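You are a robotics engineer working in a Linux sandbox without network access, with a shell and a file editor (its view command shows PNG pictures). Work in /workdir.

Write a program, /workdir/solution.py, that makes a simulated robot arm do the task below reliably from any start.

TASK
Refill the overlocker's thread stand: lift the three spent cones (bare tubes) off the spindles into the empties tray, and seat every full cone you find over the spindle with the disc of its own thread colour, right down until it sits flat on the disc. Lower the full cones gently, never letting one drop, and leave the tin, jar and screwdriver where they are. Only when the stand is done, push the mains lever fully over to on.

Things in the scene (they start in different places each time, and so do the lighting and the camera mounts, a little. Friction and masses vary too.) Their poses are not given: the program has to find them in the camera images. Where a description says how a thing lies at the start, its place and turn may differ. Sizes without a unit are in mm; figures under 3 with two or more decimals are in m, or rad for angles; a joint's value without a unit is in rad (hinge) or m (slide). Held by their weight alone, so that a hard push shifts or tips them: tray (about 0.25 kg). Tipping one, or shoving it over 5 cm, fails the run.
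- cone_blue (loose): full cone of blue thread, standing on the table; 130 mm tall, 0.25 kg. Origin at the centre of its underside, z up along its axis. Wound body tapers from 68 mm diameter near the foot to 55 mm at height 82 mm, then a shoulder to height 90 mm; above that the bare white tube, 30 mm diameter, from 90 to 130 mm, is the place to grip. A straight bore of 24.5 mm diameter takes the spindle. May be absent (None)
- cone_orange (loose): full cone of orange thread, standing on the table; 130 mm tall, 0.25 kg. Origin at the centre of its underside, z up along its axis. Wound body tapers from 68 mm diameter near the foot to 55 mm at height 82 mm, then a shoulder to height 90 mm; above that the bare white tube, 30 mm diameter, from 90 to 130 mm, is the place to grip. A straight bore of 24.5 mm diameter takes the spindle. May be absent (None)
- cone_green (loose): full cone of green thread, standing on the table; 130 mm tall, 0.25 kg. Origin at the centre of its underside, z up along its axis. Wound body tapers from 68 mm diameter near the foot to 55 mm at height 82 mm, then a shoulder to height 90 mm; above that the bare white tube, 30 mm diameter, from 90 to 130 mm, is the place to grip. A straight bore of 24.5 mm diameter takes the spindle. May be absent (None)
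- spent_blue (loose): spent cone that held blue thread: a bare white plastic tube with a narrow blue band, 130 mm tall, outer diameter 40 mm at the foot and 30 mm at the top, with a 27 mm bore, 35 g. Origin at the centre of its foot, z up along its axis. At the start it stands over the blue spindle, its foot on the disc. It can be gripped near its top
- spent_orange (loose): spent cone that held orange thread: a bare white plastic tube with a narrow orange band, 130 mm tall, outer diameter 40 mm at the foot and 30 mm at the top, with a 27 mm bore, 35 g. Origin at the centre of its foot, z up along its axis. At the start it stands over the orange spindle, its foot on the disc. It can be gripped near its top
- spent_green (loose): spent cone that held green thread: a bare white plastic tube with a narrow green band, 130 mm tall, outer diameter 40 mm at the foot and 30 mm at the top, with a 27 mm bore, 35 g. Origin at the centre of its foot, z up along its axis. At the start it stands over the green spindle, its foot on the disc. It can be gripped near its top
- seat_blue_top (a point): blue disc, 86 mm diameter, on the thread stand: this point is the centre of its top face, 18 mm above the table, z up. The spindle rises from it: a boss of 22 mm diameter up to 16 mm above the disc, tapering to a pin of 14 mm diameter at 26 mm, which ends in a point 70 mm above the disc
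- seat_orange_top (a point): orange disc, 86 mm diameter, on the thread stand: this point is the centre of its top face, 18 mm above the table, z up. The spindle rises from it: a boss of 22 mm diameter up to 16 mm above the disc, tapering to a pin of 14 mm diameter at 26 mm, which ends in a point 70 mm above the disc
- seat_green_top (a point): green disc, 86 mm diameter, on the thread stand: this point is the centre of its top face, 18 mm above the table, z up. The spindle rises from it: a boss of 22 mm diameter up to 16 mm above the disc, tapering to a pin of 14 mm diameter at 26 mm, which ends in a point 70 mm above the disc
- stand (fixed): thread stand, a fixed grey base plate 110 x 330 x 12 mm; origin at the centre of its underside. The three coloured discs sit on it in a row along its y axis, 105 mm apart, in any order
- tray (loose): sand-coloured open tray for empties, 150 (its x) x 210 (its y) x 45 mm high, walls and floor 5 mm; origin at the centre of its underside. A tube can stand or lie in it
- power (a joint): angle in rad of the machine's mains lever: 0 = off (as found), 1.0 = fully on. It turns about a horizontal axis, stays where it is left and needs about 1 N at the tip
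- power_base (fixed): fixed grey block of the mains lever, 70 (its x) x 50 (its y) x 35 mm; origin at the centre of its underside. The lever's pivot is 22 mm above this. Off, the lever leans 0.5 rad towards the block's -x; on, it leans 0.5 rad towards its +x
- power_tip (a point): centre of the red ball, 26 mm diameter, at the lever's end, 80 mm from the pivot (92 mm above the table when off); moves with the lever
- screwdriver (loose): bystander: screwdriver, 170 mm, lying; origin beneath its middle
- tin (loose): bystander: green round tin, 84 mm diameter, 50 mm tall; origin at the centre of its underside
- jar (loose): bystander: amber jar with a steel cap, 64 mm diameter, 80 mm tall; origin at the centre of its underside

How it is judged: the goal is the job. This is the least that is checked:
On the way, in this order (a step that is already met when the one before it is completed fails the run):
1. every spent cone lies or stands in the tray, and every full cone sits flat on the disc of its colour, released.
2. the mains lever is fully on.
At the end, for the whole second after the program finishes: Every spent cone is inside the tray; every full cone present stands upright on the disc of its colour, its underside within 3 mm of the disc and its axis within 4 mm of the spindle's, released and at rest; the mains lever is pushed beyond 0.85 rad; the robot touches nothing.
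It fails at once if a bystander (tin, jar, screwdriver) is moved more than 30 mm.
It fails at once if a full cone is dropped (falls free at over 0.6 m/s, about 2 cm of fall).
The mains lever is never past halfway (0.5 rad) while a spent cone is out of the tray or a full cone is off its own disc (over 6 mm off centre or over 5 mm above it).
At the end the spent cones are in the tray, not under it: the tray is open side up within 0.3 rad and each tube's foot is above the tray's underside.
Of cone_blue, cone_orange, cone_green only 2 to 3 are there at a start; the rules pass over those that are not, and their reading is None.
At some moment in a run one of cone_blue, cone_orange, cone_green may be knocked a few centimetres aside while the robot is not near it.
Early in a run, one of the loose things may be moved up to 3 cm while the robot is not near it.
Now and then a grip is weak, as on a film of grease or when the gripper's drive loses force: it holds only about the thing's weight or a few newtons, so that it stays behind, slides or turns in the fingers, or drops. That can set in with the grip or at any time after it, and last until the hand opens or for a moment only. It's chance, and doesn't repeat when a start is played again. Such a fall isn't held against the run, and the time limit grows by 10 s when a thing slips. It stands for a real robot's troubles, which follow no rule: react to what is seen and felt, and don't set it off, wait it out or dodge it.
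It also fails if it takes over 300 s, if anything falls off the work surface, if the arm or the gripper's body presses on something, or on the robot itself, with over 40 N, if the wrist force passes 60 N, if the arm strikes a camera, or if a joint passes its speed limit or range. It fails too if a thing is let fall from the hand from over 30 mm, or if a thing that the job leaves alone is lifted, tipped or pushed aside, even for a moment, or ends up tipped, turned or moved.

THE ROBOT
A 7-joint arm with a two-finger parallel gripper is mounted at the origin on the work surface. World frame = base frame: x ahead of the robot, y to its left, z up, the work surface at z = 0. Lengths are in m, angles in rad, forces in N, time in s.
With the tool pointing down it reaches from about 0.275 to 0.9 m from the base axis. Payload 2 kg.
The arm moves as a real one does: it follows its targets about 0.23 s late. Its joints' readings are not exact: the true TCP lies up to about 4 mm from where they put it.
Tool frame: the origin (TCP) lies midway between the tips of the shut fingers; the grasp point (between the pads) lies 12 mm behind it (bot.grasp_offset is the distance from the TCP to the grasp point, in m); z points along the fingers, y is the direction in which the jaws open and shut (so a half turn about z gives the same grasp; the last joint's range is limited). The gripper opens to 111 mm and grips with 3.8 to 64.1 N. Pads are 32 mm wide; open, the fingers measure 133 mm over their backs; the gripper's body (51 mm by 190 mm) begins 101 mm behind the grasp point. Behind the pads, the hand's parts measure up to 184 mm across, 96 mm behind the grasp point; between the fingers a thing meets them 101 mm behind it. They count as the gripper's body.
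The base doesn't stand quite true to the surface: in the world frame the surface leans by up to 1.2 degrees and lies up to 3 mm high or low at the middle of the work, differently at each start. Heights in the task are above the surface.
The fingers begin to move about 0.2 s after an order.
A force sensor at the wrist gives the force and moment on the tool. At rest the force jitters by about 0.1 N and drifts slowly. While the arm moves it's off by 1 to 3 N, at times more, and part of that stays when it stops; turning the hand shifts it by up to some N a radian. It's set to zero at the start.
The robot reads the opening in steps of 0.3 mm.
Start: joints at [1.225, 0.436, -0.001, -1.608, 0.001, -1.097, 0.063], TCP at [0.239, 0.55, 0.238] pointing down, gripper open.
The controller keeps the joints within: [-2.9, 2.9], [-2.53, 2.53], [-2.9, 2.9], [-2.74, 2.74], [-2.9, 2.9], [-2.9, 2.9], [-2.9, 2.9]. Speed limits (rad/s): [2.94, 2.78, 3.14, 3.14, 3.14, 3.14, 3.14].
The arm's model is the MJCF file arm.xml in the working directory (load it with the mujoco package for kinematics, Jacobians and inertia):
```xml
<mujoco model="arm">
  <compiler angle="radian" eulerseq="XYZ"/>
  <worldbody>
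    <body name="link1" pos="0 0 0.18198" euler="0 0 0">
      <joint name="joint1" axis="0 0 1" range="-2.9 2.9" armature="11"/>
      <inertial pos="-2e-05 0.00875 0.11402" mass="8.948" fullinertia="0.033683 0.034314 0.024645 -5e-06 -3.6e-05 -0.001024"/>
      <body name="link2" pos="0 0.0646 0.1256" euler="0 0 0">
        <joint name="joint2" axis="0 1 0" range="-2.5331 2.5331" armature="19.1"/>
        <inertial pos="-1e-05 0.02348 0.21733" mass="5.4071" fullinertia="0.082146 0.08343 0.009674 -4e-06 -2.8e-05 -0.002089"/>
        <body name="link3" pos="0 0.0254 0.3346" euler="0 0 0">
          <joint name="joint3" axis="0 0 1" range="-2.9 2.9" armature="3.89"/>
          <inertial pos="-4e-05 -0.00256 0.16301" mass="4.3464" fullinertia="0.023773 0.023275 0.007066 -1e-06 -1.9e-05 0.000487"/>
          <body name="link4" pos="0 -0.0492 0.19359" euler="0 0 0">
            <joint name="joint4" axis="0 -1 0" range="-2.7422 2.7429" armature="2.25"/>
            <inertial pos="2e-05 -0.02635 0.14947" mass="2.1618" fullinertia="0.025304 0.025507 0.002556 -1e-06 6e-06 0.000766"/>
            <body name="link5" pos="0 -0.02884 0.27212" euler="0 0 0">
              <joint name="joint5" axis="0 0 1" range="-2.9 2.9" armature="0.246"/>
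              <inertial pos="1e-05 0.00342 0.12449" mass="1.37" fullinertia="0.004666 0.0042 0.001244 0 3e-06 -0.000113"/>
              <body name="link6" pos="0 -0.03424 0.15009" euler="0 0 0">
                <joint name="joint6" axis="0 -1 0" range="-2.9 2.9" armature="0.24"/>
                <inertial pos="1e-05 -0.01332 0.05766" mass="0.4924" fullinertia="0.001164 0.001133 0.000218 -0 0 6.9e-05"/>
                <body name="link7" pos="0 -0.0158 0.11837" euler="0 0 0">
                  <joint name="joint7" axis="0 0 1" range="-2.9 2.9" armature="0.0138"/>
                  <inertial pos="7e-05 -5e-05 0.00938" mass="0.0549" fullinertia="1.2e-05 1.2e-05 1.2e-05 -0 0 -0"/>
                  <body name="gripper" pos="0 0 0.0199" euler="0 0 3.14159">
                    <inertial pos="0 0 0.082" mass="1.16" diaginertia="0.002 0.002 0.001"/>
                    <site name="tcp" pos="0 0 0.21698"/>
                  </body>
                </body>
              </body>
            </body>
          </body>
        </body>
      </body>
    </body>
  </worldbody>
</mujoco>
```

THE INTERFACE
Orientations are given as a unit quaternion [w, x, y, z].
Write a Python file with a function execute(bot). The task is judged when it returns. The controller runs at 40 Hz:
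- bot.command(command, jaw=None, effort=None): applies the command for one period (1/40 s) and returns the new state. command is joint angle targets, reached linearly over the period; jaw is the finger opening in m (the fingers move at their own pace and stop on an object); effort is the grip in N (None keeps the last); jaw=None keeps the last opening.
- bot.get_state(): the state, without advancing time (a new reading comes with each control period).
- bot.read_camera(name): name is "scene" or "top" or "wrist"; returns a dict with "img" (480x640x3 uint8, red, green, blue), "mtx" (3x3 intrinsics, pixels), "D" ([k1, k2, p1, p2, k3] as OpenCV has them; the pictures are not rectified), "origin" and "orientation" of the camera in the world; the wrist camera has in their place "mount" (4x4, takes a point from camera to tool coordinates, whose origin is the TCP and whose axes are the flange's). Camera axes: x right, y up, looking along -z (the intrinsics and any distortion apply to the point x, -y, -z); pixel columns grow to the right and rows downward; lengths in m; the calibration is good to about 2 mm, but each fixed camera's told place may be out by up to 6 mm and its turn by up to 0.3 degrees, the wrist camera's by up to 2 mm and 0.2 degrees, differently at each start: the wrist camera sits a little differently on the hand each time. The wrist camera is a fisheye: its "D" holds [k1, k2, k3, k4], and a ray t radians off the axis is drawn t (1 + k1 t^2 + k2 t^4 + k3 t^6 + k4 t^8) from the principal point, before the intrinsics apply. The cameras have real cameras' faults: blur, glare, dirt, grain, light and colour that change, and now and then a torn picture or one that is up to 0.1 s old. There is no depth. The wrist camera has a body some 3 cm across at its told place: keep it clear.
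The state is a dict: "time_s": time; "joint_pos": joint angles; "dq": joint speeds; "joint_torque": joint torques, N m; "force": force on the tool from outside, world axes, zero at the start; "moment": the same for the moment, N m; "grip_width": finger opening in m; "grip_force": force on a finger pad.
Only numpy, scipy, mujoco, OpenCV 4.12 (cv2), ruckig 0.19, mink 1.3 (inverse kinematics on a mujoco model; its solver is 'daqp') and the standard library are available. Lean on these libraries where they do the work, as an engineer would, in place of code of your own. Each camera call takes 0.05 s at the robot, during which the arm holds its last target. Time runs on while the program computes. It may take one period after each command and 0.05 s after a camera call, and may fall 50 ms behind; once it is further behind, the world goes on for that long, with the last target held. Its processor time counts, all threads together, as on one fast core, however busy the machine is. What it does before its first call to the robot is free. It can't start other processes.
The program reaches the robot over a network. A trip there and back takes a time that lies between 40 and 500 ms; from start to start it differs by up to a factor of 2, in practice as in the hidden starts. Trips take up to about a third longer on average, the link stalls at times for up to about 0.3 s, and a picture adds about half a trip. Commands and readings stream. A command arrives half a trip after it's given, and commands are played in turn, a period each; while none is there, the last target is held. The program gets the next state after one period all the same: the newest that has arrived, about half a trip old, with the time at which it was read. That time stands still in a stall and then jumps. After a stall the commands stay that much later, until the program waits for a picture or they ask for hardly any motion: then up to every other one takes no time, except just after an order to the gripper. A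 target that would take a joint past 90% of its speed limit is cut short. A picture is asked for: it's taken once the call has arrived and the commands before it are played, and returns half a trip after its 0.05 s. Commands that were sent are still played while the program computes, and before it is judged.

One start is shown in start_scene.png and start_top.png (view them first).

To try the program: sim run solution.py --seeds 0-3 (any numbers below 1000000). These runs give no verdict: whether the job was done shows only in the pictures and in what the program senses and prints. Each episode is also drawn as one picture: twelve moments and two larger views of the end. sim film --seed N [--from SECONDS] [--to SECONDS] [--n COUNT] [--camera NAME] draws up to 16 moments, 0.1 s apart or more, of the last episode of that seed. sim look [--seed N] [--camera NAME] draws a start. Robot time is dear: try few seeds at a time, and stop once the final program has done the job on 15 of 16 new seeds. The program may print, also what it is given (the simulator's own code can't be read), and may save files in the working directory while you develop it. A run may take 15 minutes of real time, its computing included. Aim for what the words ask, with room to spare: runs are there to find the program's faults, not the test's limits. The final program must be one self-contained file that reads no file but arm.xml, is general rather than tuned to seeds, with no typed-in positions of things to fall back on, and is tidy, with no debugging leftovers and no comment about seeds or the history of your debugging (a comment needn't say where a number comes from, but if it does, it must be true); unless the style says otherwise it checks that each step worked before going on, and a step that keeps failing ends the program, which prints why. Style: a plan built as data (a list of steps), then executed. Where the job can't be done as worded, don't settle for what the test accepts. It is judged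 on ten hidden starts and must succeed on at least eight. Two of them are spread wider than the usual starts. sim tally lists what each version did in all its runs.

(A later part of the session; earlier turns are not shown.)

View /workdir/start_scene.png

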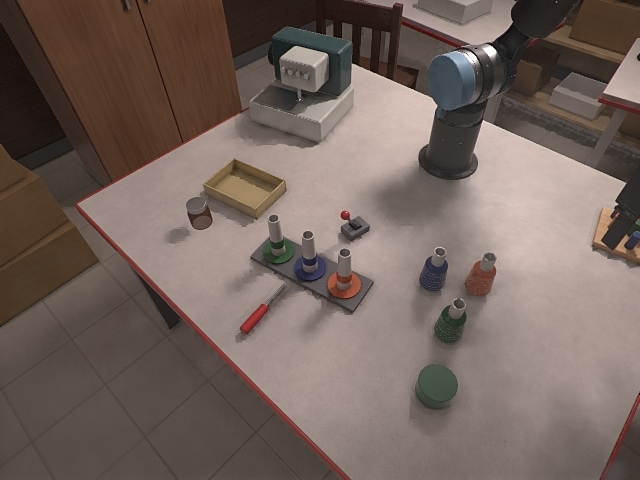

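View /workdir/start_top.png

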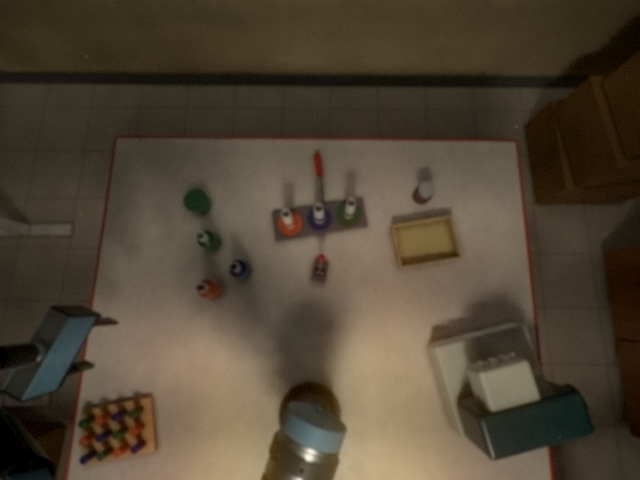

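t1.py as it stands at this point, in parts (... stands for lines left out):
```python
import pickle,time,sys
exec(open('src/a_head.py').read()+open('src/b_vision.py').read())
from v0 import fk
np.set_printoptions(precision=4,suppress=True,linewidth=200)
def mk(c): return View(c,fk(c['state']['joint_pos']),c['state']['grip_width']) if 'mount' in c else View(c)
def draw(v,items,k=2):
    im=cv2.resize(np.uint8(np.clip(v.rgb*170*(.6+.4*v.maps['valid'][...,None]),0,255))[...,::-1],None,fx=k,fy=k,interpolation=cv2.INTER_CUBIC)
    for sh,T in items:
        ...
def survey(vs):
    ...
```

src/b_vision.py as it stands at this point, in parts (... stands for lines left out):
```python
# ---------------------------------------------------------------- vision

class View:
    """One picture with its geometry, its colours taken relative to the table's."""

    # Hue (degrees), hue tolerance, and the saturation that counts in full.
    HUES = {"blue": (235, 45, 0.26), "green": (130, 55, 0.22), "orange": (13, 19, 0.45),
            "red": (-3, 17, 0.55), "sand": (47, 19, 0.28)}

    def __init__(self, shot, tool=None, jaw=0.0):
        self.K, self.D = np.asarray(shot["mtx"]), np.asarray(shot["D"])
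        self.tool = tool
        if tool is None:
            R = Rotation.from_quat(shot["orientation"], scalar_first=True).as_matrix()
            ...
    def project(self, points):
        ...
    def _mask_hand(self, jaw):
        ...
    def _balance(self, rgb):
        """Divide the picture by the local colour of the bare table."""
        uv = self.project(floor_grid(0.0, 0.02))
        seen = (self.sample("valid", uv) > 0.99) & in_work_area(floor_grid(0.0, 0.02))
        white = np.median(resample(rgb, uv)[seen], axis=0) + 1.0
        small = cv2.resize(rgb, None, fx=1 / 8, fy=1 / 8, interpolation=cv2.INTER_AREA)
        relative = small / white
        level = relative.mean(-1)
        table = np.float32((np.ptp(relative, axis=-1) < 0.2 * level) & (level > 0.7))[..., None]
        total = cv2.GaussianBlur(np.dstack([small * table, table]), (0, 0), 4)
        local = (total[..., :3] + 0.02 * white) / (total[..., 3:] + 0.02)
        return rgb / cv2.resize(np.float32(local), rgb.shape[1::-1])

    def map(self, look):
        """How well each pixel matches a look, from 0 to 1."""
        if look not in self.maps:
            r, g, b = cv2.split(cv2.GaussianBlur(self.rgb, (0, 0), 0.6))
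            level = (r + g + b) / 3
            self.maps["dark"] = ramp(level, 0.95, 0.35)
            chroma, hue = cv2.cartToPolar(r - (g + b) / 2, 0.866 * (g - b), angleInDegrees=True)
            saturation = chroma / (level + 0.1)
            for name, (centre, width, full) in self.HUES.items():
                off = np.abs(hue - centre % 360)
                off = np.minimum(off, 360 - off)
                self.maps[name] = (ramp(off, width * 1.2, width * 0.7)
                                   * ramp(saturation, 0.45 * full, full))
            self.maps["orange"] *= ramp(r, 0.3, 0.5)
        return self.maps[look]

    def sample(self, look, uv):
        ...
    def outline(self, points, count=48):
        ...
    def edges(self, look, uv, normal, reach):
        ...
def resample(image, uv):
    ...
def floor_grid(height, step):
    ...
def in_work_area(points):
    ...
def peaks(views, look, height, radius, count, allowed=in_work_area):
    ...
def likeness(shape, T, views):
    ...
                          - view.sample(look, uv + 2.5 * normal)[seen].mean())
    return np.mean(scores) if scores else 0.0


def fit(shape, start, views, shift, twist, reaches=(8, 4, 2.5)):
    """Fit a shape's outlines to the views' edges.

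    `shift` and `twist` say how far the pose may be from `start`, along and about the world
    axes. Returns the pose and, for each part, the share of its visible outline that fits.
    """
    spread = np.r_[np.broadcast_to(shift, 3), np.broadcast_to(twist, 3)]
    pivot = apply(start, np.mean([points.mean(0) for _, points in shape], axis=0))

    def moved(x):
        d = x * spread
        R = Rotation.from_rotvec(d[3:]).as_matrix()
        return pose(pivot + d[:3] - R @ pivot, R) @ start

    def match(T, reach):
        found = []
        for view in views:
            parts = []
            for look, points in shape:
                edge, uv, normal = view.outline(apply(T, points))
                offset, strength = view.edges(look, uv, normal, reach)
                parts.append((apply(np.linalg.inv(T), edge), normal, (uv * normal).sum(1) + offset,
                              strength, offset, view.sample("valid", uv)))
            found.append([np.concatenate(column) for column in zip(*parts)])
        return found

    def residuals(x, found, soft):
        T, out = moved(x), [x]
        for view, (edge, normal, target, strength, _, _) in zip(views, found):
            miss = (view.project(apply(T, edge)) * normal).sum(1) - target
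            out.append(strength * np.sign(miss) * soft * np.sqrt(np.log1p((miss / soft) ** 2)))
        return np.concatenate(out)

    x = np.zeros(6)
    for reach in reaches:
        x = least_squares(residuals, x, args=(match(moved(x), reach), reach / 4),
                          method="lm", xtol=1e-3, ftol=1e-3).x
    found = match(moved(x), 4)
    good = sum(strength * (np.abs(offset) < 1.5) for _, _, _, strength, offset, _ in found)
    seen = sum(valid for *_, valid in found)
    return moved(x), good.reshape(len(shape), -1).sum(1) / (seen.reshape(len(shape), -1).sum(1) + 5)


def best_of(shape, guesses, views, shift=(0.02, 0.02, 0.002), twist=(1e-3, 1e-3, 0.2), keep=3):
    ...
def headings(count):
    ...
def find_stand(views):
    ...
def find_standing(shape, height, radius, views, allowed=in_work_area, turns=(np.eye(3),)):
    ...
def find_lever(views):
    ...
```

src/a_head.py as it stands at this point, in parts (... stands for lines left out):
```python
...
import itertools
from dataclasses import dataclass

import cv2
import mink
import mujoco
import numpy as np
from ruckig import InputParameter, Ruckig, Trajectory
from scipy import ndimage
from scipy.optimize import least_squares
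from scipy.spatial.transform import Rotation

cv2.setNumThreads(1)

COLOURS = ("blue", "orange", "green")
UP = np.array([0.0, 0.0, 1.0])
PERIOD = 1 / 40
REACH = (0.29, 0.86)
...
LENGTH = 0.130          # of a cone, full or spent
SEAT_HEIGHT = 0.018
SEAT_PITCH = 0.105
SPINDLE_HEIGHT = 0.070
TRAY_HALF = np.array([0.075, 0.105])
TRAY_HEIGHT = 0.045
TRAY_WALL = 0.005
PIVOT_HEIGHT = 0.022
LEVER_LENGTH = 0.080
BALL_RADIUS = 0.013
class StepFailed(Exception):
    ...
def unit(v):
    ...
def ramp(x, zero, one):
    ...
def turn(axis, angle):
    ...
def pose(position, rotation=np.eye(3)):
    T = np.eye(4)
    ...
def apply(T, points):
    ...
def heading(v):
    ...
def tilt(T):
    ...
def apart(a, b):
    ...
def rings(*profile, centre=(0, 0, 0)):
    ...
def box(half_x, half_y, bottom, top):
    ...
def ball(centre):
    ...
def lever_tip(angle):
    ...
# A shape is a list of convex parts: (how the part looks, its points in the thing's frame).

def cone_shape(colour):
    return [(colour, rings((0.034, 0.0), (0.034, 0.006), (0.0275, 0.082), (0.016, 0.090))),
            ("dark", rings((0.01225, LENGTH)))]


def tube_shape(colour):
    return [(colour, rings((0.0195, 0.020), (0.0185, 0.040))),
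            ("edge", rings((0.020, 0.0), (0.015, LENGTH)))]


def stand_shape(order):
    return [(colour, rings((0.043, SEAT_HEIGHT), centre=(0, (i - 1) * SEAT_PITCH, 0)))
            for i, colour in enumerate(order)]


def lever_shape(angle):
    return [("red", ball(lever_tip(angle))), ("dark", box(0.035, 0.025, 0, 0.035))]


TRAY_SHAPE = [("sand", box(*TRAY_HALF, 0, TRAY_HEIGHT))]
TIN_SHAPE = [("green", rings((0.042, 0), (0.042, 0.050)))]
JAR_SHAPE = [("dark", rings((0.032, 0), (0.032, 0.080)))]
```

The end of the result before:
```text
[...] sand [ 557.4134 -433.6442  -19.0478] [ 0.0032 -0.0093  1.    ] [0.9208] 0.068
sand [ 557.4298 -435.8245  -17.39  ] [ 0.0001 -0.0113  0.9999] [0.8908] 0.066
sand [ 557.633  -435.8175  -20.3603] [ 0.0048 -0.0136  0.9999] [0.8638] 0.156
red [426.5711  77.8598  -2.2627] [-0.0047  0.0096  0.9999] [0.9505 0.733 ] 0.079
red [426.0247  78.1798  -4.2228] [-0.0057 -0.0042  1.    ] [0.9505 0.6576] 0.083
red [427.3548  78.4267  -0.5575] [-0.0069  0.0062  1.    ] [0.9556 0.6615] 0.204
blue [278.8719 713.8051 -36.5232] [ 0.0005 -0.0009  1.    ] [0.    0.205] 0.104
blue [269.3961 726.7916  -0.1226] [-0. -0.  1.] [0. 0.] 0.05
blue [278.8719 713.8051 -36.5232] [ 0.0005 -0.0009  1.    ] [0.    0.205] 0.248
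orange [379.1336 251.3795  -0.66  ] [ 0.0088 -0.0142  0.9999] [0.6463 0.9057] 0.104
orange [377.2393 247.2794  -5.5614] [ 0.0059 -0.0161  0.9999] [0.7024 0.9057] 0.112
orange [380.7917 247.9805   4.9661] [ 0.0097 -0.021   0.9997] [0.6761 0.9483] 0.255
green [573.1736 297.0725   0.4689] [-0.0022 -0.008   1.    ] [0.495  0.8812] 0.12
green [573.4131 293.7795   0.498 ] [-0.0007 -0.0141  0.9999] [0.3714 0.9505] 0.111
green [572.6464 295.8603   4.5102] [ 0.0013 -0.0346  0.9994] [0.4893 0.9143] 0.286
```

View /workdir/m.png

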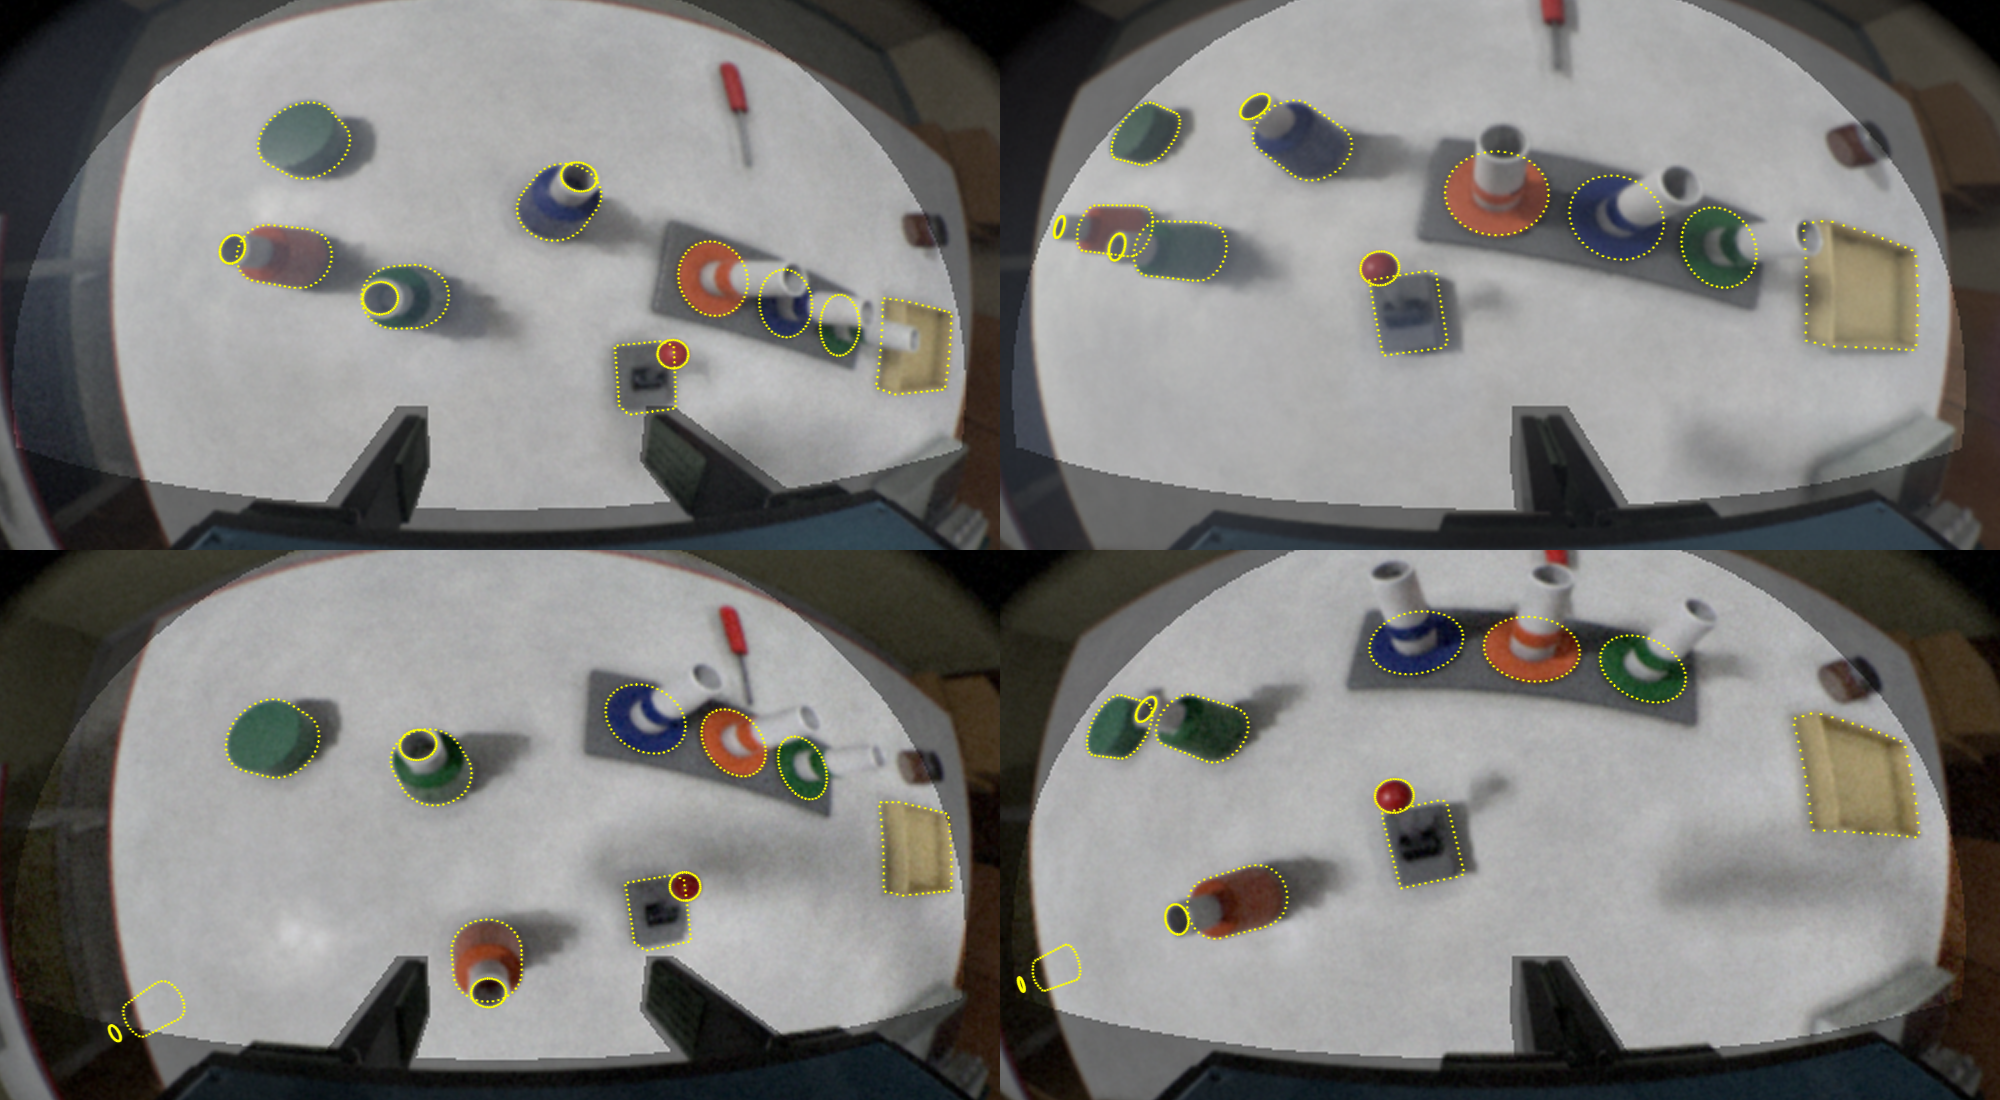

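```bash
cd /workdir; cat > t2.py <<'E'
from t1 import *
o,l=pickle.load(open('d/a0.pkl','rb'));o2,l=pickle.load(open('d/a1.pkl','rb'))
rows=[]
for c in (o[0],o[1],o[4],o[8],o2[4]):
    v=mk(c); r,g,b=cv2.split(cv2.GaussianBlur(v.rgb,(0,0),.6)); lv=(r+g+b)/3
    ch,h=cv2.cartToPolar(r-(g+b)/2,.866*(g-b),angleInDegrees=True); s=ch/(lv+.1)
    a=np.uint8(np.clip(v.rgb*190,0,255))[...,::-1]
    hs=cv2.cvtColor(np.uint8(np.dstack([h/2,255+0*h,np.clip(s/.3,0,1)*255])),cv2.COLOR_HSV2BGR)
    cl=np.uint8(255*np.clip(np.dstack([v.map('blue')+.6*v.map('red'),v.map('green')+.6*v.map('sand'),v.map('orange')+.6*v.map('sand')]),0,1))
    y=140 if v.tool is None else 50
    rows.append(np.hstack([a,hs,cl])[y:y+280])
cv2.imwrite('m.png',np.vstack(rows))
E
python t2.py
```

View /workdir/m.png

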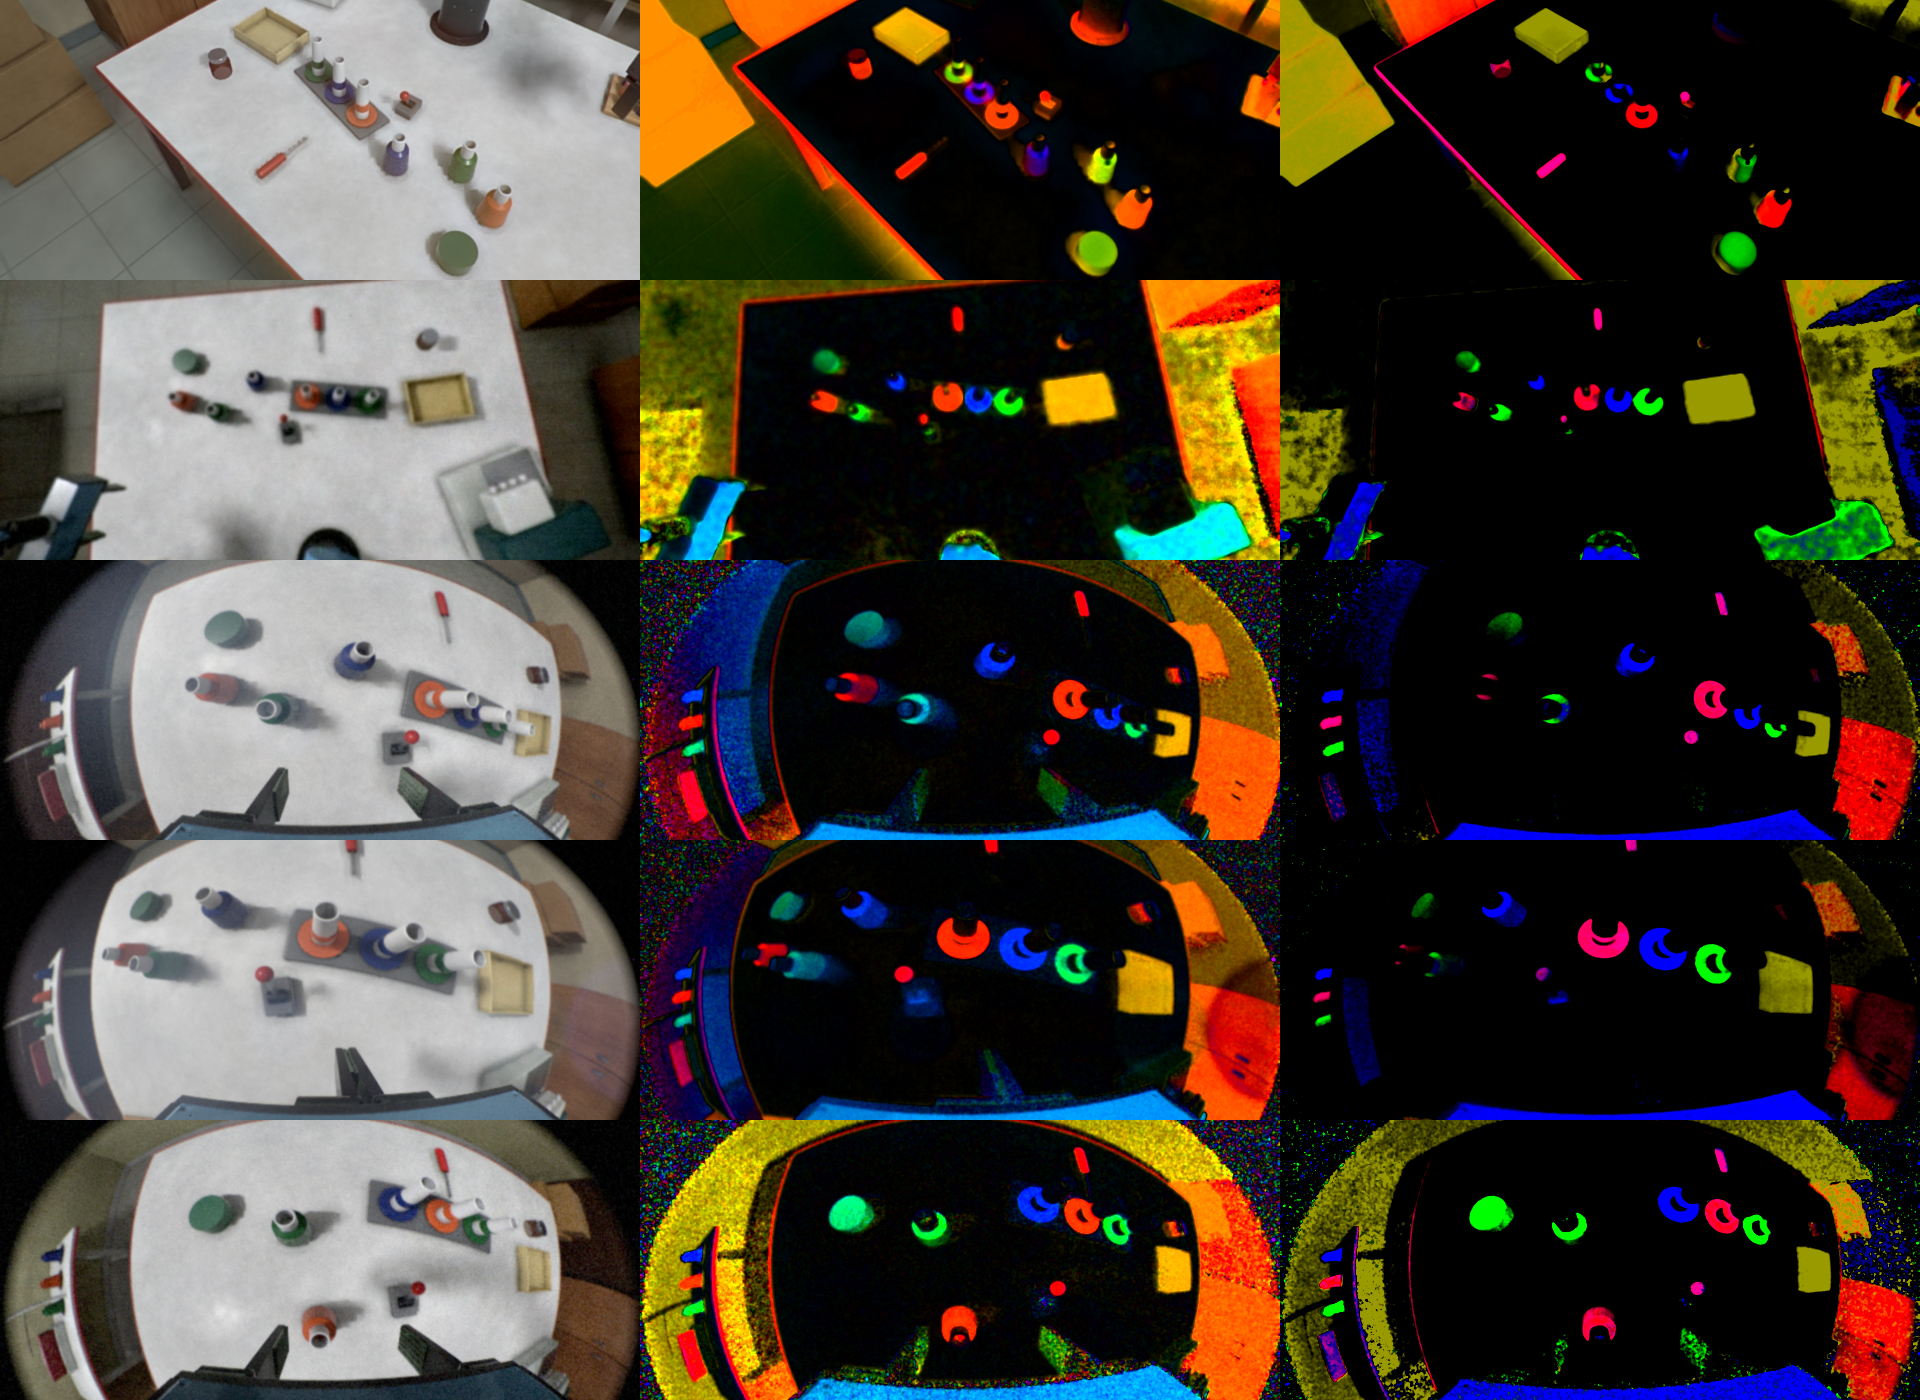

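```bash
cd /workdir; python - <<'E'
import re
p='src/b_vision.py'; s=open(p).read()
s=s.replace('''{"blue": (235, 45, 0.26), "green": (130, 55, 0.22), "orange": (13, 19, 0.45),
            "red": (-3, 17, 0.55), "sand": (47, 19, 0.28)}''','''{"blue": (245, 52, 0.22), "green": (130, 62, 0.18), "orange": (10, 24, 0.36),
            "red": (-5, 19, 0.55), "sand": (47, 19, 0.28)}''')
s=s.replace('''        """Divide the picture by the local colour of the bare table."""
        uv = self.project(floor_grid(0.0, 0.02))
        seen = (self.sample("valid", uv) > 0.99) & in_work_area(floor_grid(0.0, 0.02))
''','''        """Take off the veil of glare, and divide by the local colour of the bare table."""
        middle = cv2.blur(rgb[70:-70, 110:-110], (3, 3))[::2, ::2].reshape(-1, 3)
        rgb = np.maximum(rgb - np.float32(0.85 * np.percentile(middle, 0.3, axis=0)), 0)
        grid = floor_grid(0.0, 0.02)
        uv = self.project(grid)
        seen = (self.sample("valid", uv) > 0.99) & in_work_area(grid)
''')
s=s.replace('''            self.maps["orange"] *= ramp(r, 0.3, 0.5)
''','''            self.maps["amber"] = self.maps["orange"] * ramp(r, 0.55, 0.35)
            self.maps["orange"] *= ramp(r, 0.25, 0.45)
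''')
s=s.replace('''    `shift` and `twist` say how far the pose may be from `start`, along and about the world
    axes. Returns''','''    `shift` and `twist` say how far the pose may be from `start`, along and about its own
    axes. Returns''')
s=s.replace('''    pivot = apply(start, np.mean([points.mean(0) for _, points in shape], axis=0))
''','''    pivot = np.mean([points.mean(0) for _, points in shape], axis=0)
''').replace("return pose(pivot + d[:3] - R @ pivot, R) @ start","return start @ pose(pivot + d[:3] - R @ pivot, R)")
open(p,'w').write(s)
p='src/a_head.py'; s=open(p).read()
s=s.replace('''JAR_SHAPE = [("dark", rings((0.032, 0), (0.032, 0.080)))]\n''','')
s=s.replace("from scipy.optimize","from scipy.interpolate import CubicSpline\nfrom scipy.optimize")
s=s.replace('''def tube_shape(colour):
    return [(colour, rings((0.0195, 0.020), (0.0185, 0.040))),
            ("edge", rings((0.020, 0.0), (0.015, LENGTH)))]''','''def tube_shape(colour):
    return [(colour, rings((0.0195, 0.020), (0.0185, 0.040))),
            ("edge", rings((0.020, 0.0), (0.015, LENGTH))),
            ("dark", rings((0.0130, LENGTH)))]''')
open(p,'w').write(s)
E
cat > src/c_arm.py <<'E'
# ---------------------------------------------------------------- the arm

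def downward(position, yaw=0.0):
    """Tool pose pointing straight down; at yaw 0 the camera is on the world's +x side."""
    return pose(position, turn(UP, yaw) @ np.diag([1.0, -1.0, -1.0]))


def shifted(T, offset):
    return pose(T[:3, 3] + offset, T[:3, :3])


def at_height(T, z):
    return shifted(T, (z - T[2, 3]) * UP)


def within_reach(point):
    distance = apart(point, (0, 0))
    return np.r_[point[:2] * np.clip(distance, *REACH) / distance, point[2]]


def between(start, goal, positions=None):
    """Poses from start to goal, turning evenly, along a straight line or given positions."""
    rotation = Rotation.from_matrix(goal[:3, :3] @ start[:3, :3].T).as_rotvec()
    if positions is None:
        count = max(np.linalg.norm(goal[:3, 3] - start[:3, 3]) / 0.015, np.linalg.norm(rotation) / 0.08)
        positions = np.linspace(start[:3, 3], goal[:3, 3], int(count) + 3)
    return [pose(p, turn(rotation, s) @ start[:3, :3])
            for s, p in zip(np.linspace(0, 1, len(positions)), positions)]


class Arm:
    """Smooth, force-guarded Cartesian motion, the gripper and the cameras."""

    JOINT_SPEED = 1.3
    JOINT_LIMITS = np.array([2.9, 2.53, 2.9, 2.74, 2.9, 2.9, 2.9]) - 0.05

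    def __init__(self, model, bot):
        self.bot, self.state = bot, bot.get_state()
        self.config = mink.Configuration(model)
        self.tool_task = mink.FrameTask("tcp", "site", 1.0, 0.4, lm_damping=1e-3)
        self.elbow_task = mink.PostureTask(model, cost=[0, 0, 0.01, 0, 0, 0, 0])
        self.elbow_task.set_target(np.zeros(7))
        self.limits = [mink.ConfigurationLimit(model)]
        self.q = np.array(self.state["joint_pos"])
        self.target = self.forward(self.q)

    def forward(self, q):
        self.config.update(np.asarray(q))
        return self.config.get_transform_frame_to_world("tcp", "site").as_matrix()

    def inverse(self, T, q):
        self.config.update(q)
        self.tool_task.set_target(mink.SE3.from_matrix(T))
        for _ in range(12):
            step = mink.solve_ik(self.config, [self.tool_task, self.elbow_task], 1.0, "daqp",
                                 damping=1e-6, limits=self.limits)
            self.config.integrate_inplace(step, 1.0)
            error = np.abs(self.tool_task.compute_error(self.config)).max()
            if error < 1e-4:
                break
        if error > 2e-3 or np.any(np.abs(self.config.q) > self.JOINT_LIMITS):
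            raise StepFailed(f"the arm cannot reach {T[:3, 3].round(3)}")
        return self.config.q.copy()

    def solve(self, poses):
        """Joint angles along a path of poses that begins at the present target."""
        path = [self.q]
        for T in poses[1:]:
            path.append(self.inverse(T, path[-1]))
        return np.array(path)

    @property
    def tool(self):
        return self.forward(self.state["joint_pos"])

    @property
    def width(self):
        return self.state["grip_width"]

    @property
    def force(self):
        return np.array(self.state["force"])

    def send(self, q, jaw=None, effort=None):
        self.q = q
        self.state = self.bot.command(q, jaw=jaw, effort=effort)

    def hold(self, seconds):
        """Stand still; returns the mean force."""
        forces = []
        for _ in range(round(seconds / PERIOD)):
            self.send(self.q)
            forces.append(self.force)
        return np.mean(forces, axis=0)

    def settle(self, tolerance=0.0004):
        goal = self.forward(self.q)
        for _ in range(round(2.5 / PERIOD)):
            error = self.tool - goal
            if (np.linalg.norm(error[:3, 3]) < tolerance and np.abs(error[:3, :3]).max() < 4 * tolerance
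                    and np.abs(self.state["dq"]).max() < 25 * tolerance):
                return
            self.send(self.q)

    def stop(self):
        """Take back what was commanded beyond the place where the arm was last read."""
        start, here = self.q, np.array(self.state["joint_pos"])
        count = int(np.abs(here - start).max() / (self.JOINT_SPEED * PERIOD)) + 1
        for q in np.linspace(start, here, count + 1)[1:]:
            self.send(q)
        self.target = self.forward(here)

    def follow(self, poses, speed=0.3, acceleration=0.8, max_force=20.0):
        """Run through poses from rest to rest, giving up if the hand meets something."""
        path = self.solve(poses)
        s = np.linspace(0, 1, len(path))
        spline = CubicSpline(s, path)
        length = np.linalg.norm(np.diff([T[:3, 3] for T in poses], axis=0), axis=1).sum() + 1e-4
        sweep = np.abs(spline(s, 1)).max() + 1e-4
        profile, trajectory = InputParameter(1), Trajectory(1)
        profile.current_position, profile.target_position = [0.0], [1.0]
        profile.max_velocity = [min(speed / length, self.JOINT_SPEED / sweep)]
        profile.max_acceleration = [min(acceleration / length, 3.0 / sweep)]
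        profile.max_jerk = [6 * profile.max_acceleration[0]]
        Ruckig(1).calculate(profile, trajectory)
        rest = self.force
        for t in np.arange(PERIOD, trajectory.duration + PERIOD, PERIOD):
            self.send(spline(trajectory.at_time(min(t, trajectory.duration))[0][0]))
            if np.linalg.norm(self.force - rest) > max_force:
                self.stop()
                raise StepFailed("the hand met something on its way")
        self.target = poses[-1]

    def move(self, goal, **limits):
        self.follow(between(self.target, goal), **limits)

    def rise(self, height, **limits):
        if self.target[2, 3] < height - 0.001:
            self.move(at_height(self.target, height), **limits)

    def travel(self, goal, height):
        """Go to a pose above things: up first, then across, keeping clear of the arm's own base."""
        self.rise(min(height, goal[2, 3]))
        line = between(self.target, goal)
        self.follow([pose(within_reach(T[:3, 3]), T[:3, :3]) for T in line])

    def press(self, direction, distance, speed, threshold, give=False, abort=lambda: False):
        """Advance until the force against the motion reaches `threshold`; says whether it did.

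        `speed` is a function of the distance gone. With `give`, the hand yields to sideways
        forces, so that a bore can follow a tapered pin.
        """
        self.settle(0.001)
        rest, force, gone = self.hold(0.15), np.zeros(3), 0.0
        waiting = round(0.6 / PERIOD)
        while waiting and not abort():
            force += 0.5 * (self.force - rest - force)
            against = -force @ direction
            sideways = force + against * direction
            if against > threshold or np.linalg.norm(sideways) > 25:
                self.stop()
                return True
            step = min(speed(gone) * PERIOD, distance - gone)
            offset = np.zeros(3)
            if give:
                push = np.linalg.norm(sideways)
                offset = unit(sideways) * 0.004 * PERIOD * ramp(push, 1.2, 4.0)
                step *= 1 - 0.9 * ramp(push, 1.5, 5.0)
            gone += step
            waiting -= gone > distance - 1e-6
            self.target = shifted(self.target, offset + step * direction)
            self.send(self.inverse(self.target, self.q))
        return False

    def order_jaw(self, width, effort=None):
        self.send(self.q, width, effort)

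    def set_jaw(self, width, effort=None):
        """Move the fingers and wait until they arrive or stop on something."""
        self.order_jaw(width, effort)
        start, widths = self.width, []
        for tick in range(round(3.0 / PERIOD)):
            self.send(self.q)
            widths.append(self.width)
            began = abs(self.width - start) > 0.002 or tick * PERIOD > 1.2
            if abs(self.width - width) < 0.0015 or (began and tick > 8 and np.ptp(widths[-8:]) < 0.0005):
                return

    def look(self, camera="wrist"):
        if camera != "wrist":
            return View(self.bot.read_camera(camera))
        self.settle()
        shot = self.bot.read_camera(camera)
        self.state = self.bot.get_state()
        return View(shot, self.tool, self.width)


E
cat > src/d_job.py <<'E'
# ---------------------------------------------------------------- the job

TRAVEL_HEIGHT = 0.20    # of the fingertips: clear of everything on the table
GRIP_HEIGHT = 0.114     # of the grasp point on a cone, above its foot
OPEN = 0.070
TUBE_EFFORT, CONE_EFFORT = 12.0, 22.0


def upright(T):
    """The pose of a round thing with its x axis turned as near the world's x as can be."""
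    y = unit(np.cross(T[:3, 2], [1.0, 0, 0]))
    return pose(T[:3, 3], np.c_[np.cross(y, T[:3, 2]), y, T[:3, 2]])


def top_of(T):
    return apply(T, LENGTH * UP)


class Job:
    """What is known of the scene, and the actions that the plan's steps name."""

    def __init__(self, arm):
        self.arm = arm
        self.stand = self.order = self.tray = self.lever = None
        self.stand_views = []
        self.bystanders = []
        self.tubes, self.cones = {}, {}
        self.seated = set()

    # ---- looking

    def view_from(self, point, offset=(0, 0), height=TRAVEL_HEIGHT):
        self.arm.travel(downward([point[0] + offset[0], point[1] + offset[1], height]), TRAVEL_HEIGHT)
        return self.arm.look()

    def near_side(self, point):
        """A viewpoint's offset from a point: towards where the hand is, the camera not beyond it."""
        return -0.04, np.copysign(0.09, self.arm.target[1, 3] - point[1])

    def seat(self, colour):
        return self.stand @ pose([0, (self.order.index(colour) - 1) * SEAT_PITCH, SEAT_HEIGHT])

    def off_stand(self, points):
        local = np.abs(apply(np.linalg.inv(self.stand), points))
        return in_work_area(points) & ((local[..., 0] > 0.065) | (local[..., 1] > 0.175))

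    def survey(self):
        arm = self.arm
        views = [arm.look("scene"), arm.look("top")]
        self.stand, self.order = find_stand(views)
        centre = self.stand[:3, 3]
        arm.order_jaw(OPEN)
        views.append(self.view_from((centre + arm.target[:3, 3]) / 2, height=0.24))
        views.append(self.view_from(centre, (-0.08, 0), height=0.22))
        self.measure_stand(views[-1])
        self.tubes = {colour: self.seat(colour) for colour in COLOURS}

        score, self.tray = find_standing(TRAY_SHAPE, 0.02, 0.08, views, self.off_stand, headings(24)[:12])
        if score < 0.4:
            raise StepFailed("the tray is not to be seen")
        score, self.lever = find_lever(views)
        if score < 0.25:
            raise StepFailed("the mains lever is not to be seen")
        _, tin = find_standing(TIN_SHAPE, 0.03, 0.042, views, self.off_stand)
        self.bystanders = [] if tin is None else [tin[:3, 3]]
        self.cones = {}
        for colour in COLOURS:
            score, T = find_standing(cone_shape(colour), 0.045, 0.034, views, self.on_free_table)
            print("  survey", colour, score, None if T is None else T[:3, 3])  # DBG
            if score > 0.2:
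                self.cones[colour] = T
        others = [T[:3, 3] for T in (self.lever, *self.cones.values())]
        for look, height, radius in (("amber", 0.03, 0.03), ("red", 0.012, 0.02)):
            self.bystanders += list(peaks(views, look, height, radius, 1,
                                          lambda p: self.on_free_table(p, others)))
        print("  bystanders", np.round(self.bystanders, 3).tolist(), "tray", self.tray[:3, 3], "lever", self.lever[:3, 3])  # DBG

    def on_free_table(self, points, others=()):
        free = self.off_stand(points)
        for point in (*self.bystanders, *others):
            free &= apart(points, point) > 0.06
        return free

    def measure_stand(self, view):
        self.stand_views = self.stand_views[-4:] + [view]
        T, quality = fit(stand_shape(self.order), self.stand, self.stand_views, 0.008, (0.015, 0.005, 0.05))
        print("  stand", T[:3, 3], T[:3, 2], quality)  # DBG
        if quality.mean() < 0.3:
            raise StepFailed("the discs of the stand do not show clearly")
        self.stand = T

    def measure_tray(self):
        centre = self.tray[:3, 3]
        views = [self.view_from(centre, (-0.07, side)) for side in (-0.07, 0.07)]
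        score, T = find_standing(TRAY_SHAPE, 0.02, 0.08, views, lambda p: apart(p, centre) < 0.08,
                                 [self.tray[:3, :3] @ turn(UP, a) for a in (-0.2, 0, 0.2)])
        if score < 0.4:
            raise StepFailed("the tray is not where it was seen")
        self.tray, quality = fit(TRAY_SHAPE, T, views, 0.01, (0.01, 0.01, 0.05))
        print("  tray", self.tray[:3, 3], self.tray[:3, 2], quality)  # DBG

    # ---- carrying

    def obstacles(self, carried):
        """(place, radius, height) of everything but the carried thing, with room for loose things to shift."""
        things = [(self.seat(colour)[:3, 3], 0.035, SEAT_HEIGHT + SPINDLE_HEIGHT) for colour in COLOURS]
        things += [(point, 0.06, 0.08) for point in self.bystanders]
        things.append((self.lever[:3, 3], 0.055, 0.115))
        for colour, T in self.cones.items():
            if ("cone", colour) != carried:
                things.append((T[:3, 3], 0.034 if colour in self.seated else 0.07, SEAT_HEIGHT + LENGTH))
        for colour, T in self.tubes.items():
            if ("tube", colour) != carried:
                things.append((T[:3, 3], 0.025, SEAT_HEIGHT + LENGTH))
        return things

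    def carry(self, carried, goal, hang):
        """Take the held thing, which hangs `hang` below the fingertips, to above `goal`.

        The way is the curve that passes over the least, as low as what it passes allows.
        """
        start, end = self.arm.target[:3, 3], goal[:3, 3]
        places, radii, heights = map(np.array, zip(*self.obstacles(carried)))
        s = np.linspace(0, 1, 30)[:, None]
        side = unit(np.cross(UP, end - start))
        bends = np.linspace(-0.24, 0.24, 9)
        curves = np.array([start + s * (end - start) + 3 * s * (1 - s) * ((1 - s) * a + s * b) * side
                           for a in bends for b in bends])
        gaps = apart(curves[:, :, None], places) - radii
        steps = np.linalg.norm(np.gradient(curves[..., :2], axis=1), axis=-1)
        reach = apart(curves, (0, 0))
        outside = np.maximum(REACH[0] + 0.02 - reach, 0) + np.maximum(reach - REACH[1] + 0.05, 0)
        best = np.argmin((steps * (1 + 6 * ramp(gaps, 0.06, 0.0).sum(-1) + 1000 * outside)).sum(-1))
        passed = gaps[best].min(0) < 0.055
        height = self.stand[2, 3] + max(heights[passed], default=0.05) + 0.025 + hang
        self.arm.rise(height, speed=0.15, acceleration=0.5)
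        self.check_grip()
        along = np.r_[0, np.cumsum(apart(curves[best, 1:], curves[best, :-1]) + 1e-9)]
        curve = CubicSpline(along, curves[best])(np.linspace(0, along[-1], 30))
        curve[:, 2] = self.arm.target[2, 3]
        self.arm.follow(between(self.arm.target, goal, curve), speed=0.22, acceleration=0.5)
        self.arm.settle(0.002)
        self.check_grip()

    def grip_lost(self):
        return self.arm.width < 0.022

    def check_grip(self):
        if self.grip_lost():
            raise StepFailed("it slipped out of the fingers")

    def grasp(self, tool, effort):
        """Come down on a thing along the tool's axis and close the fingers on it."""
        arm = self.arm
        arm.move(shifted(tool, -0.045 * tool[:3, 2]))
        arm.move(tool, speed=0.06, max_force=8.0)
        arm.settle(0.001)
        arm.set_jaw(0.0, effort)
        print("  grasp", arm.width, arm.state["grip_force"], arm.force)  # DBG
        if not 0.025 < arm.width < 0.046:
            raise StepFailed(f"the fingers closed to {arm.width * 1000:.0f} mm")

    def top_grasp(self, T):
        """The tool pose for gripping a standing cone near its top."""
        rotation = upright(T)[:3, :3] if tilt(T) > 0.07 else np.eye(3)
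        return pose(apply(T, GRIP_HEIGHT * UP), rotation) @ downward(-self.arm.bot.grasp_offset * UP)

    def let_go(self, opening):
        self.arm.settle(0.001)
        self.arm.set_jaw(opening)
        if self.arm.width < opening - 0.006:
            raise StepFailed("the fingers did not open")
        self.arm.move(shifted(self.arm.target, -0.05 * self.arm.target[:3, 2]), speed=0.12)

    # ---- spent cones

    def in_tray(self, T):
        ends = apply(np.linalg.inv(self.tray) @ T, [[0, 0, 0], [0, 0, LENGTH]])
        return np.all(np.abs(ends[:, :2]) < TRAY_HALF - TRAY_WALL) and ends[0, 2] < TRAY_HEIGHT - 0.01

    def tray_slot(self, colour):
        """The free place in the tray that is furthest from the stand."""
        slots = [self.tray @ pose([0.035, y, TRAY_WALL]) for y in (-0.065, 0, 0.065)]
        taken = [T[:3, 3] for c, T in self.tubes.items() if c != colour]
        return max(slots, key=lambda T: 10 * min(0.055, *apart(taken, T[:3, 3])) + apart(T[:3, 3], self.stand[:3, 3]))

    def remove_tube(self, colour):
        arm = self.arm
        arm.order_jaw(OPEN)
        view = self.view_from(self.seat(colour)[:3, 3], height=self.seat(colour)[2, 3] + LENGTH + 0.04)
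        self.measure_stand(view)
        T, quality = fit(tube_shape(colour)[1:], upright(self.seat(colour)), [view], (0.002, 0.002, 0.001), 0.005, (4, 2.5))
        print("  tube", (T - self.seat(colour))[:3, 3], quality)  # DBG
        tool = self.top_grasp(T)
        self.grasp(tool, TUBE_EFFORT)
        hang = GRIP_HEIGHT - arm.bot.grasp_offset
        goal = downward(self.tray_slot(colour)[:3, 3] + hang * UP)
        self.carry(("tube", colour), goal, hang)
        arm.move(shifted(goal, 0.012 * UP), speed=0.15, max_force=8.0)
        touched = arm.press(-UP, 0.026, lambda gone: 0.010, 2.0, abort=self.grip_lost)
        print("  placed", touched, (arm.target - goal)[:3, 3], arm.width)  # DBG
        self.check_grip()
        self.tubes[colour] = pose(arm.target[:3, 3] - hang * UP)
        self.let_go(0.046)
        arm.rise(TRAVEL_HEIGHT - 0.02)
        T, quality = fit(tube_shape(colour), self.tubes[colour], [arm.look()], (0.004, 0.004, 0.002), 0.005)
        print("  in tray", (T - self.tubes[colour])[:3, 3], quality, self.in_tray(T))  # DBG

    # ---- full cones

    def seat_cone(self, colour):
        arm, shape = self.arm, cone_shape(colour)
        arm.order_jaw(OPEN)
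        place = self.cones[colour][:3, 3]
        views = [self.view_from(place, self.near_side(place))]
        score, T = find_standing(shape, 0.06, 0.034, views, lambda p: apart(p, place) < 0.09)
        views.append(self.view_from(T[:3, 3], height=T[2, 3] + LENGTH + 0.045))
        T, quality = fit(shape, T, views, 0.008, (0.01, 0.01, 1e-3))
        print("  cone", score, T[:3, 3], T[:3, 2], quality)  # DBG
        self.cones[colour] = T
        self.grasp(self.top_grasp(T), CONE_EFFORT)
        view = arm.look()
        T2, quality = fit(shape, T, [view], (0.003, 0.003, 0.0003), (0.005, 0.005, 1e-3), (5, 2.5))
        held = np.linalg.inv(view.tool) @ T2
        print("  held", held[:3, 3], held[:3, 2], top_of(held), quality)  # DBG
        seat = self.seat(colour)[:3, 3]
        goal = downward(seat - downward([0, 0, 0])[:3, :3] @ held[:3, 3])
        self.carry(("cone", colour), goal, held[2, 3])
        view = arm.look()
        T3, quality = fit(shape, view.tool @ held, [view], (0.0005, 0.0005, 0.005), (0.002, 0.02, 1e-3), (5, 2.5))
        h3 = np.linalg.inv(view.tool) @ T3
        print("  held", h3[:3, 3], h3[:3, 2], top_of(h3), quality)  # DBG
        above = SPINDLE_HEIGHT + 0.012
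        arm.move(shifted(goal, above * UP), speed=0.12, max_force=8.0)
        touched = arm.press(-UP, above + 0.008, lambda gone: np.interp(above - gone, (0.004, 0.008, 0.028, 0.04), (0.006, 0.015, 0.015, 0.04)),
                            5.0, give=True, abort=self.grip_lost)
        print("  seated", touched, (arm.target - goal)[:3, 3])  # DBG
        self.check_grip()
        self.let_go(OPEN)
        self.seated.add(colour)
        self.cones[colour] = self.seat(colour)
        arm.rise(TRAVEL_HEIGHT - 0.01)
        views = [arm.look(), self.view_from(seat, (-0.08, 0))]
        T, quality = fit(shape, upright(self.seat(colour)), views, 0.005, (0.005, 0.005, 1e-3))
        print("  check", top_of(T) - top_of(self.seat(colour)), quality)  # DBG

    # ---- the lever

    def switch_on(self):
        arm = self.arm
        arm.order_jaw(0.0, 20.0)
        place = self.lever[:3, 3]
        views = [self.view_from(place, (-0.05, side)) for side in (0.06, -0.06)]
        self.lever, quality = fit(lever_shape(0.0), self.lever, views, 0.008, (0.01, 0.01, 0.1))
        print("  lever", self.lever[:3, 3], heading(self.lever[:, 0]), quality)  # DBG
        along = unit(self.lever[:3, 0] * [1, 1, 0])
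        yaw = heading(along) % np.pi - np.pi / 2
        start = apply(self.lever, lever_tip(0.0)) - 0.031 * along - 0.009 * UP
        arm.travel(downward([*start[:2], TRAVEL_HEIGHT], yaw), TRAVEL_HEIGHT)
        arm.move(downward(start + 0.03 * UP, yaw), speed=0.15, max_force=8.0)
        arm.move(downward(start, yaw), speed=0.04, max_force=8.0)
        touched = arm.press(along, 0.100, lambda gone: np.interp(gone, (0.066, 0.078), (0.04, 0.007)), 4.0)
        print("  pushed", touched, (arm.target[:3, 3] - start) @ along)  # DBG
        arm.move(shifted(arm.target, -0.012 * along))
        arm.rise(TRAVEL_HEIGHT)
        view = self.view_from(place, (-0.05, 0))
        print([round(float(likeness(lever_shape(a)[:1], self.lever, [view])), 2) for a in np.arange(0.7, 1.15, 0.05)])  # DBG


def execute(bot):
    job = Job(Arm(MODEL, bot))
    job.survey()
    job.measure_tray()
    for c in sorted(COLOURS, key=lambda c: apart(job.seat(c)[:3, 3], job.tray[:3, 3])):
        print("tube", c, job.arm.state["time_s"])
        job.remove_tube(c)
    for c in list(job.cones):
        print("cone", c, job.arm.state["time_s"])
        job.seat_cone(c)
    job.switch_on()


MODEL = mujoco.MjModel.from_xml_path("arm.xml")
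E
cat > src/z_dbg.py <<'E'

# ---- development logging
import pickle, os, traceback
np.set_printoptions(precision=4, suppress=True, linewidth=200)
_execute = execute
class _Spy:
    def __init__(s, bot): s.b=bot; s.grasp_offset=bot.grasp_offset; s.log=[]; s.shots=[]
    def get_state(s): return s.b.get_state()
    def command(s,q,jaw=None,effort=None):
        st=s.b.command(q,jaw=jaw,effort=effort); s.log.append((np.array(q),st)); return st
    def read_camera(s,n):
        c=s.b.read_camera(n); s.shots.append(dict(c,state=s.b.get_state(),name=n)); return c
def execute(bot):
    spy=_Spy(bot)
    try: _execute(spy)
    except Exception: print(traceback.format_exc())
    import random
    name='d/r%d_%04d.pkl'%(len(os.listdir('d')),int.from_bytes(os.urandom(2),'big')%10000)
    pickle.dump((spy.shots,spy.log),open(name,'wb')); print('saved',name)
E
cat > mk.sh <<'E'
cd /workdir; cat src/a_head.py src/b_vision.py src/c_arm.py src/d_job.py > full.py; cat full.py src/z_dbg.py > dev.py; grep -v '# DBG' full.py > solution.py
E
sh mk.sh; python t2.py; time sim run dev.py --seeds 2
```

```text
seed 2: ran (19.43 s, 0.81 s of it while the program computed)
  peaks (forces smoothed over 0.04 s; joint_speed as a share of its limit): {'wrist_N': 0.98, 'joint_speed': 0.25}
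  printed:
      stand [ 0.5055 -0.0839 -0.0029] [0.0008 0.0041 1.    ] [0.6914 0.5809 0.7358]
      survey blue 0.4563024 [ 0.5905  0.19   -0.0036]
      survey orange 0.47896507 [0.547  0.4421 0.0002]
      survey green 0.37320167 [0.496 0.322 0.   ]
      bystanders [[0.688, 0.436, -0.001], [0.316, -0.75, 0.03], [0.812, -0.038, 0.012]] tray [ 0.4757 -0.4224 -0.0074] lever [ 0.4104  0.0926 -0.0006]
      tray [ 0.4735 -0.4286 -0.0241] [-0.0011  0.0018  1.    ] [0.6832]
    tube green 11.9583
      stand [ 0.506 -0.084 -0.001] [0.0017 0.0052 1.    ] [0.7199 0.4545 0.7729]
      tube [-0.0001 -0.001  -0.0004] [0.6604 0.717 ]
      grasp 0.030956 11.994634583584965 [ 0.0415 -0.5645  0.7634]
    Traceback (most recent call last):
      File "/workdir/dev.py", line 888, in execute
        try: _execute(spy)
             ~~~~~~~~^^^^^
      File "/workdir/dev.py", line 866, in execute
        job.remove_tube(c)
        ~~~~~~~~~~~~~~~^^^
      File "/workdir/dev.py", line 788, in remove_tube
        self.carry(("tube", colour), goal, hang)
        ~~~~~~~~~~^^^^^^^^^^^^^^^^^^^^^^^^^^^^^^
      File "/workdir/dev.py", line 727, in carry
        self.check_grip()
        ~~~~~~~~~~~~~~~^^
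      File "/workdir/dev.py", line 740, in check_grip
        raise StepFailed("it slipped out of the fingers")
    program.StepFailed: it slipped out of the fingers
    
    saved d/r2_4812.pkl
seed 2 drawn, picture: /workdir/pics/film_4_2.png
1 run

real	1m2.149s
user	0m0.075s
sys	0m0.006s
```

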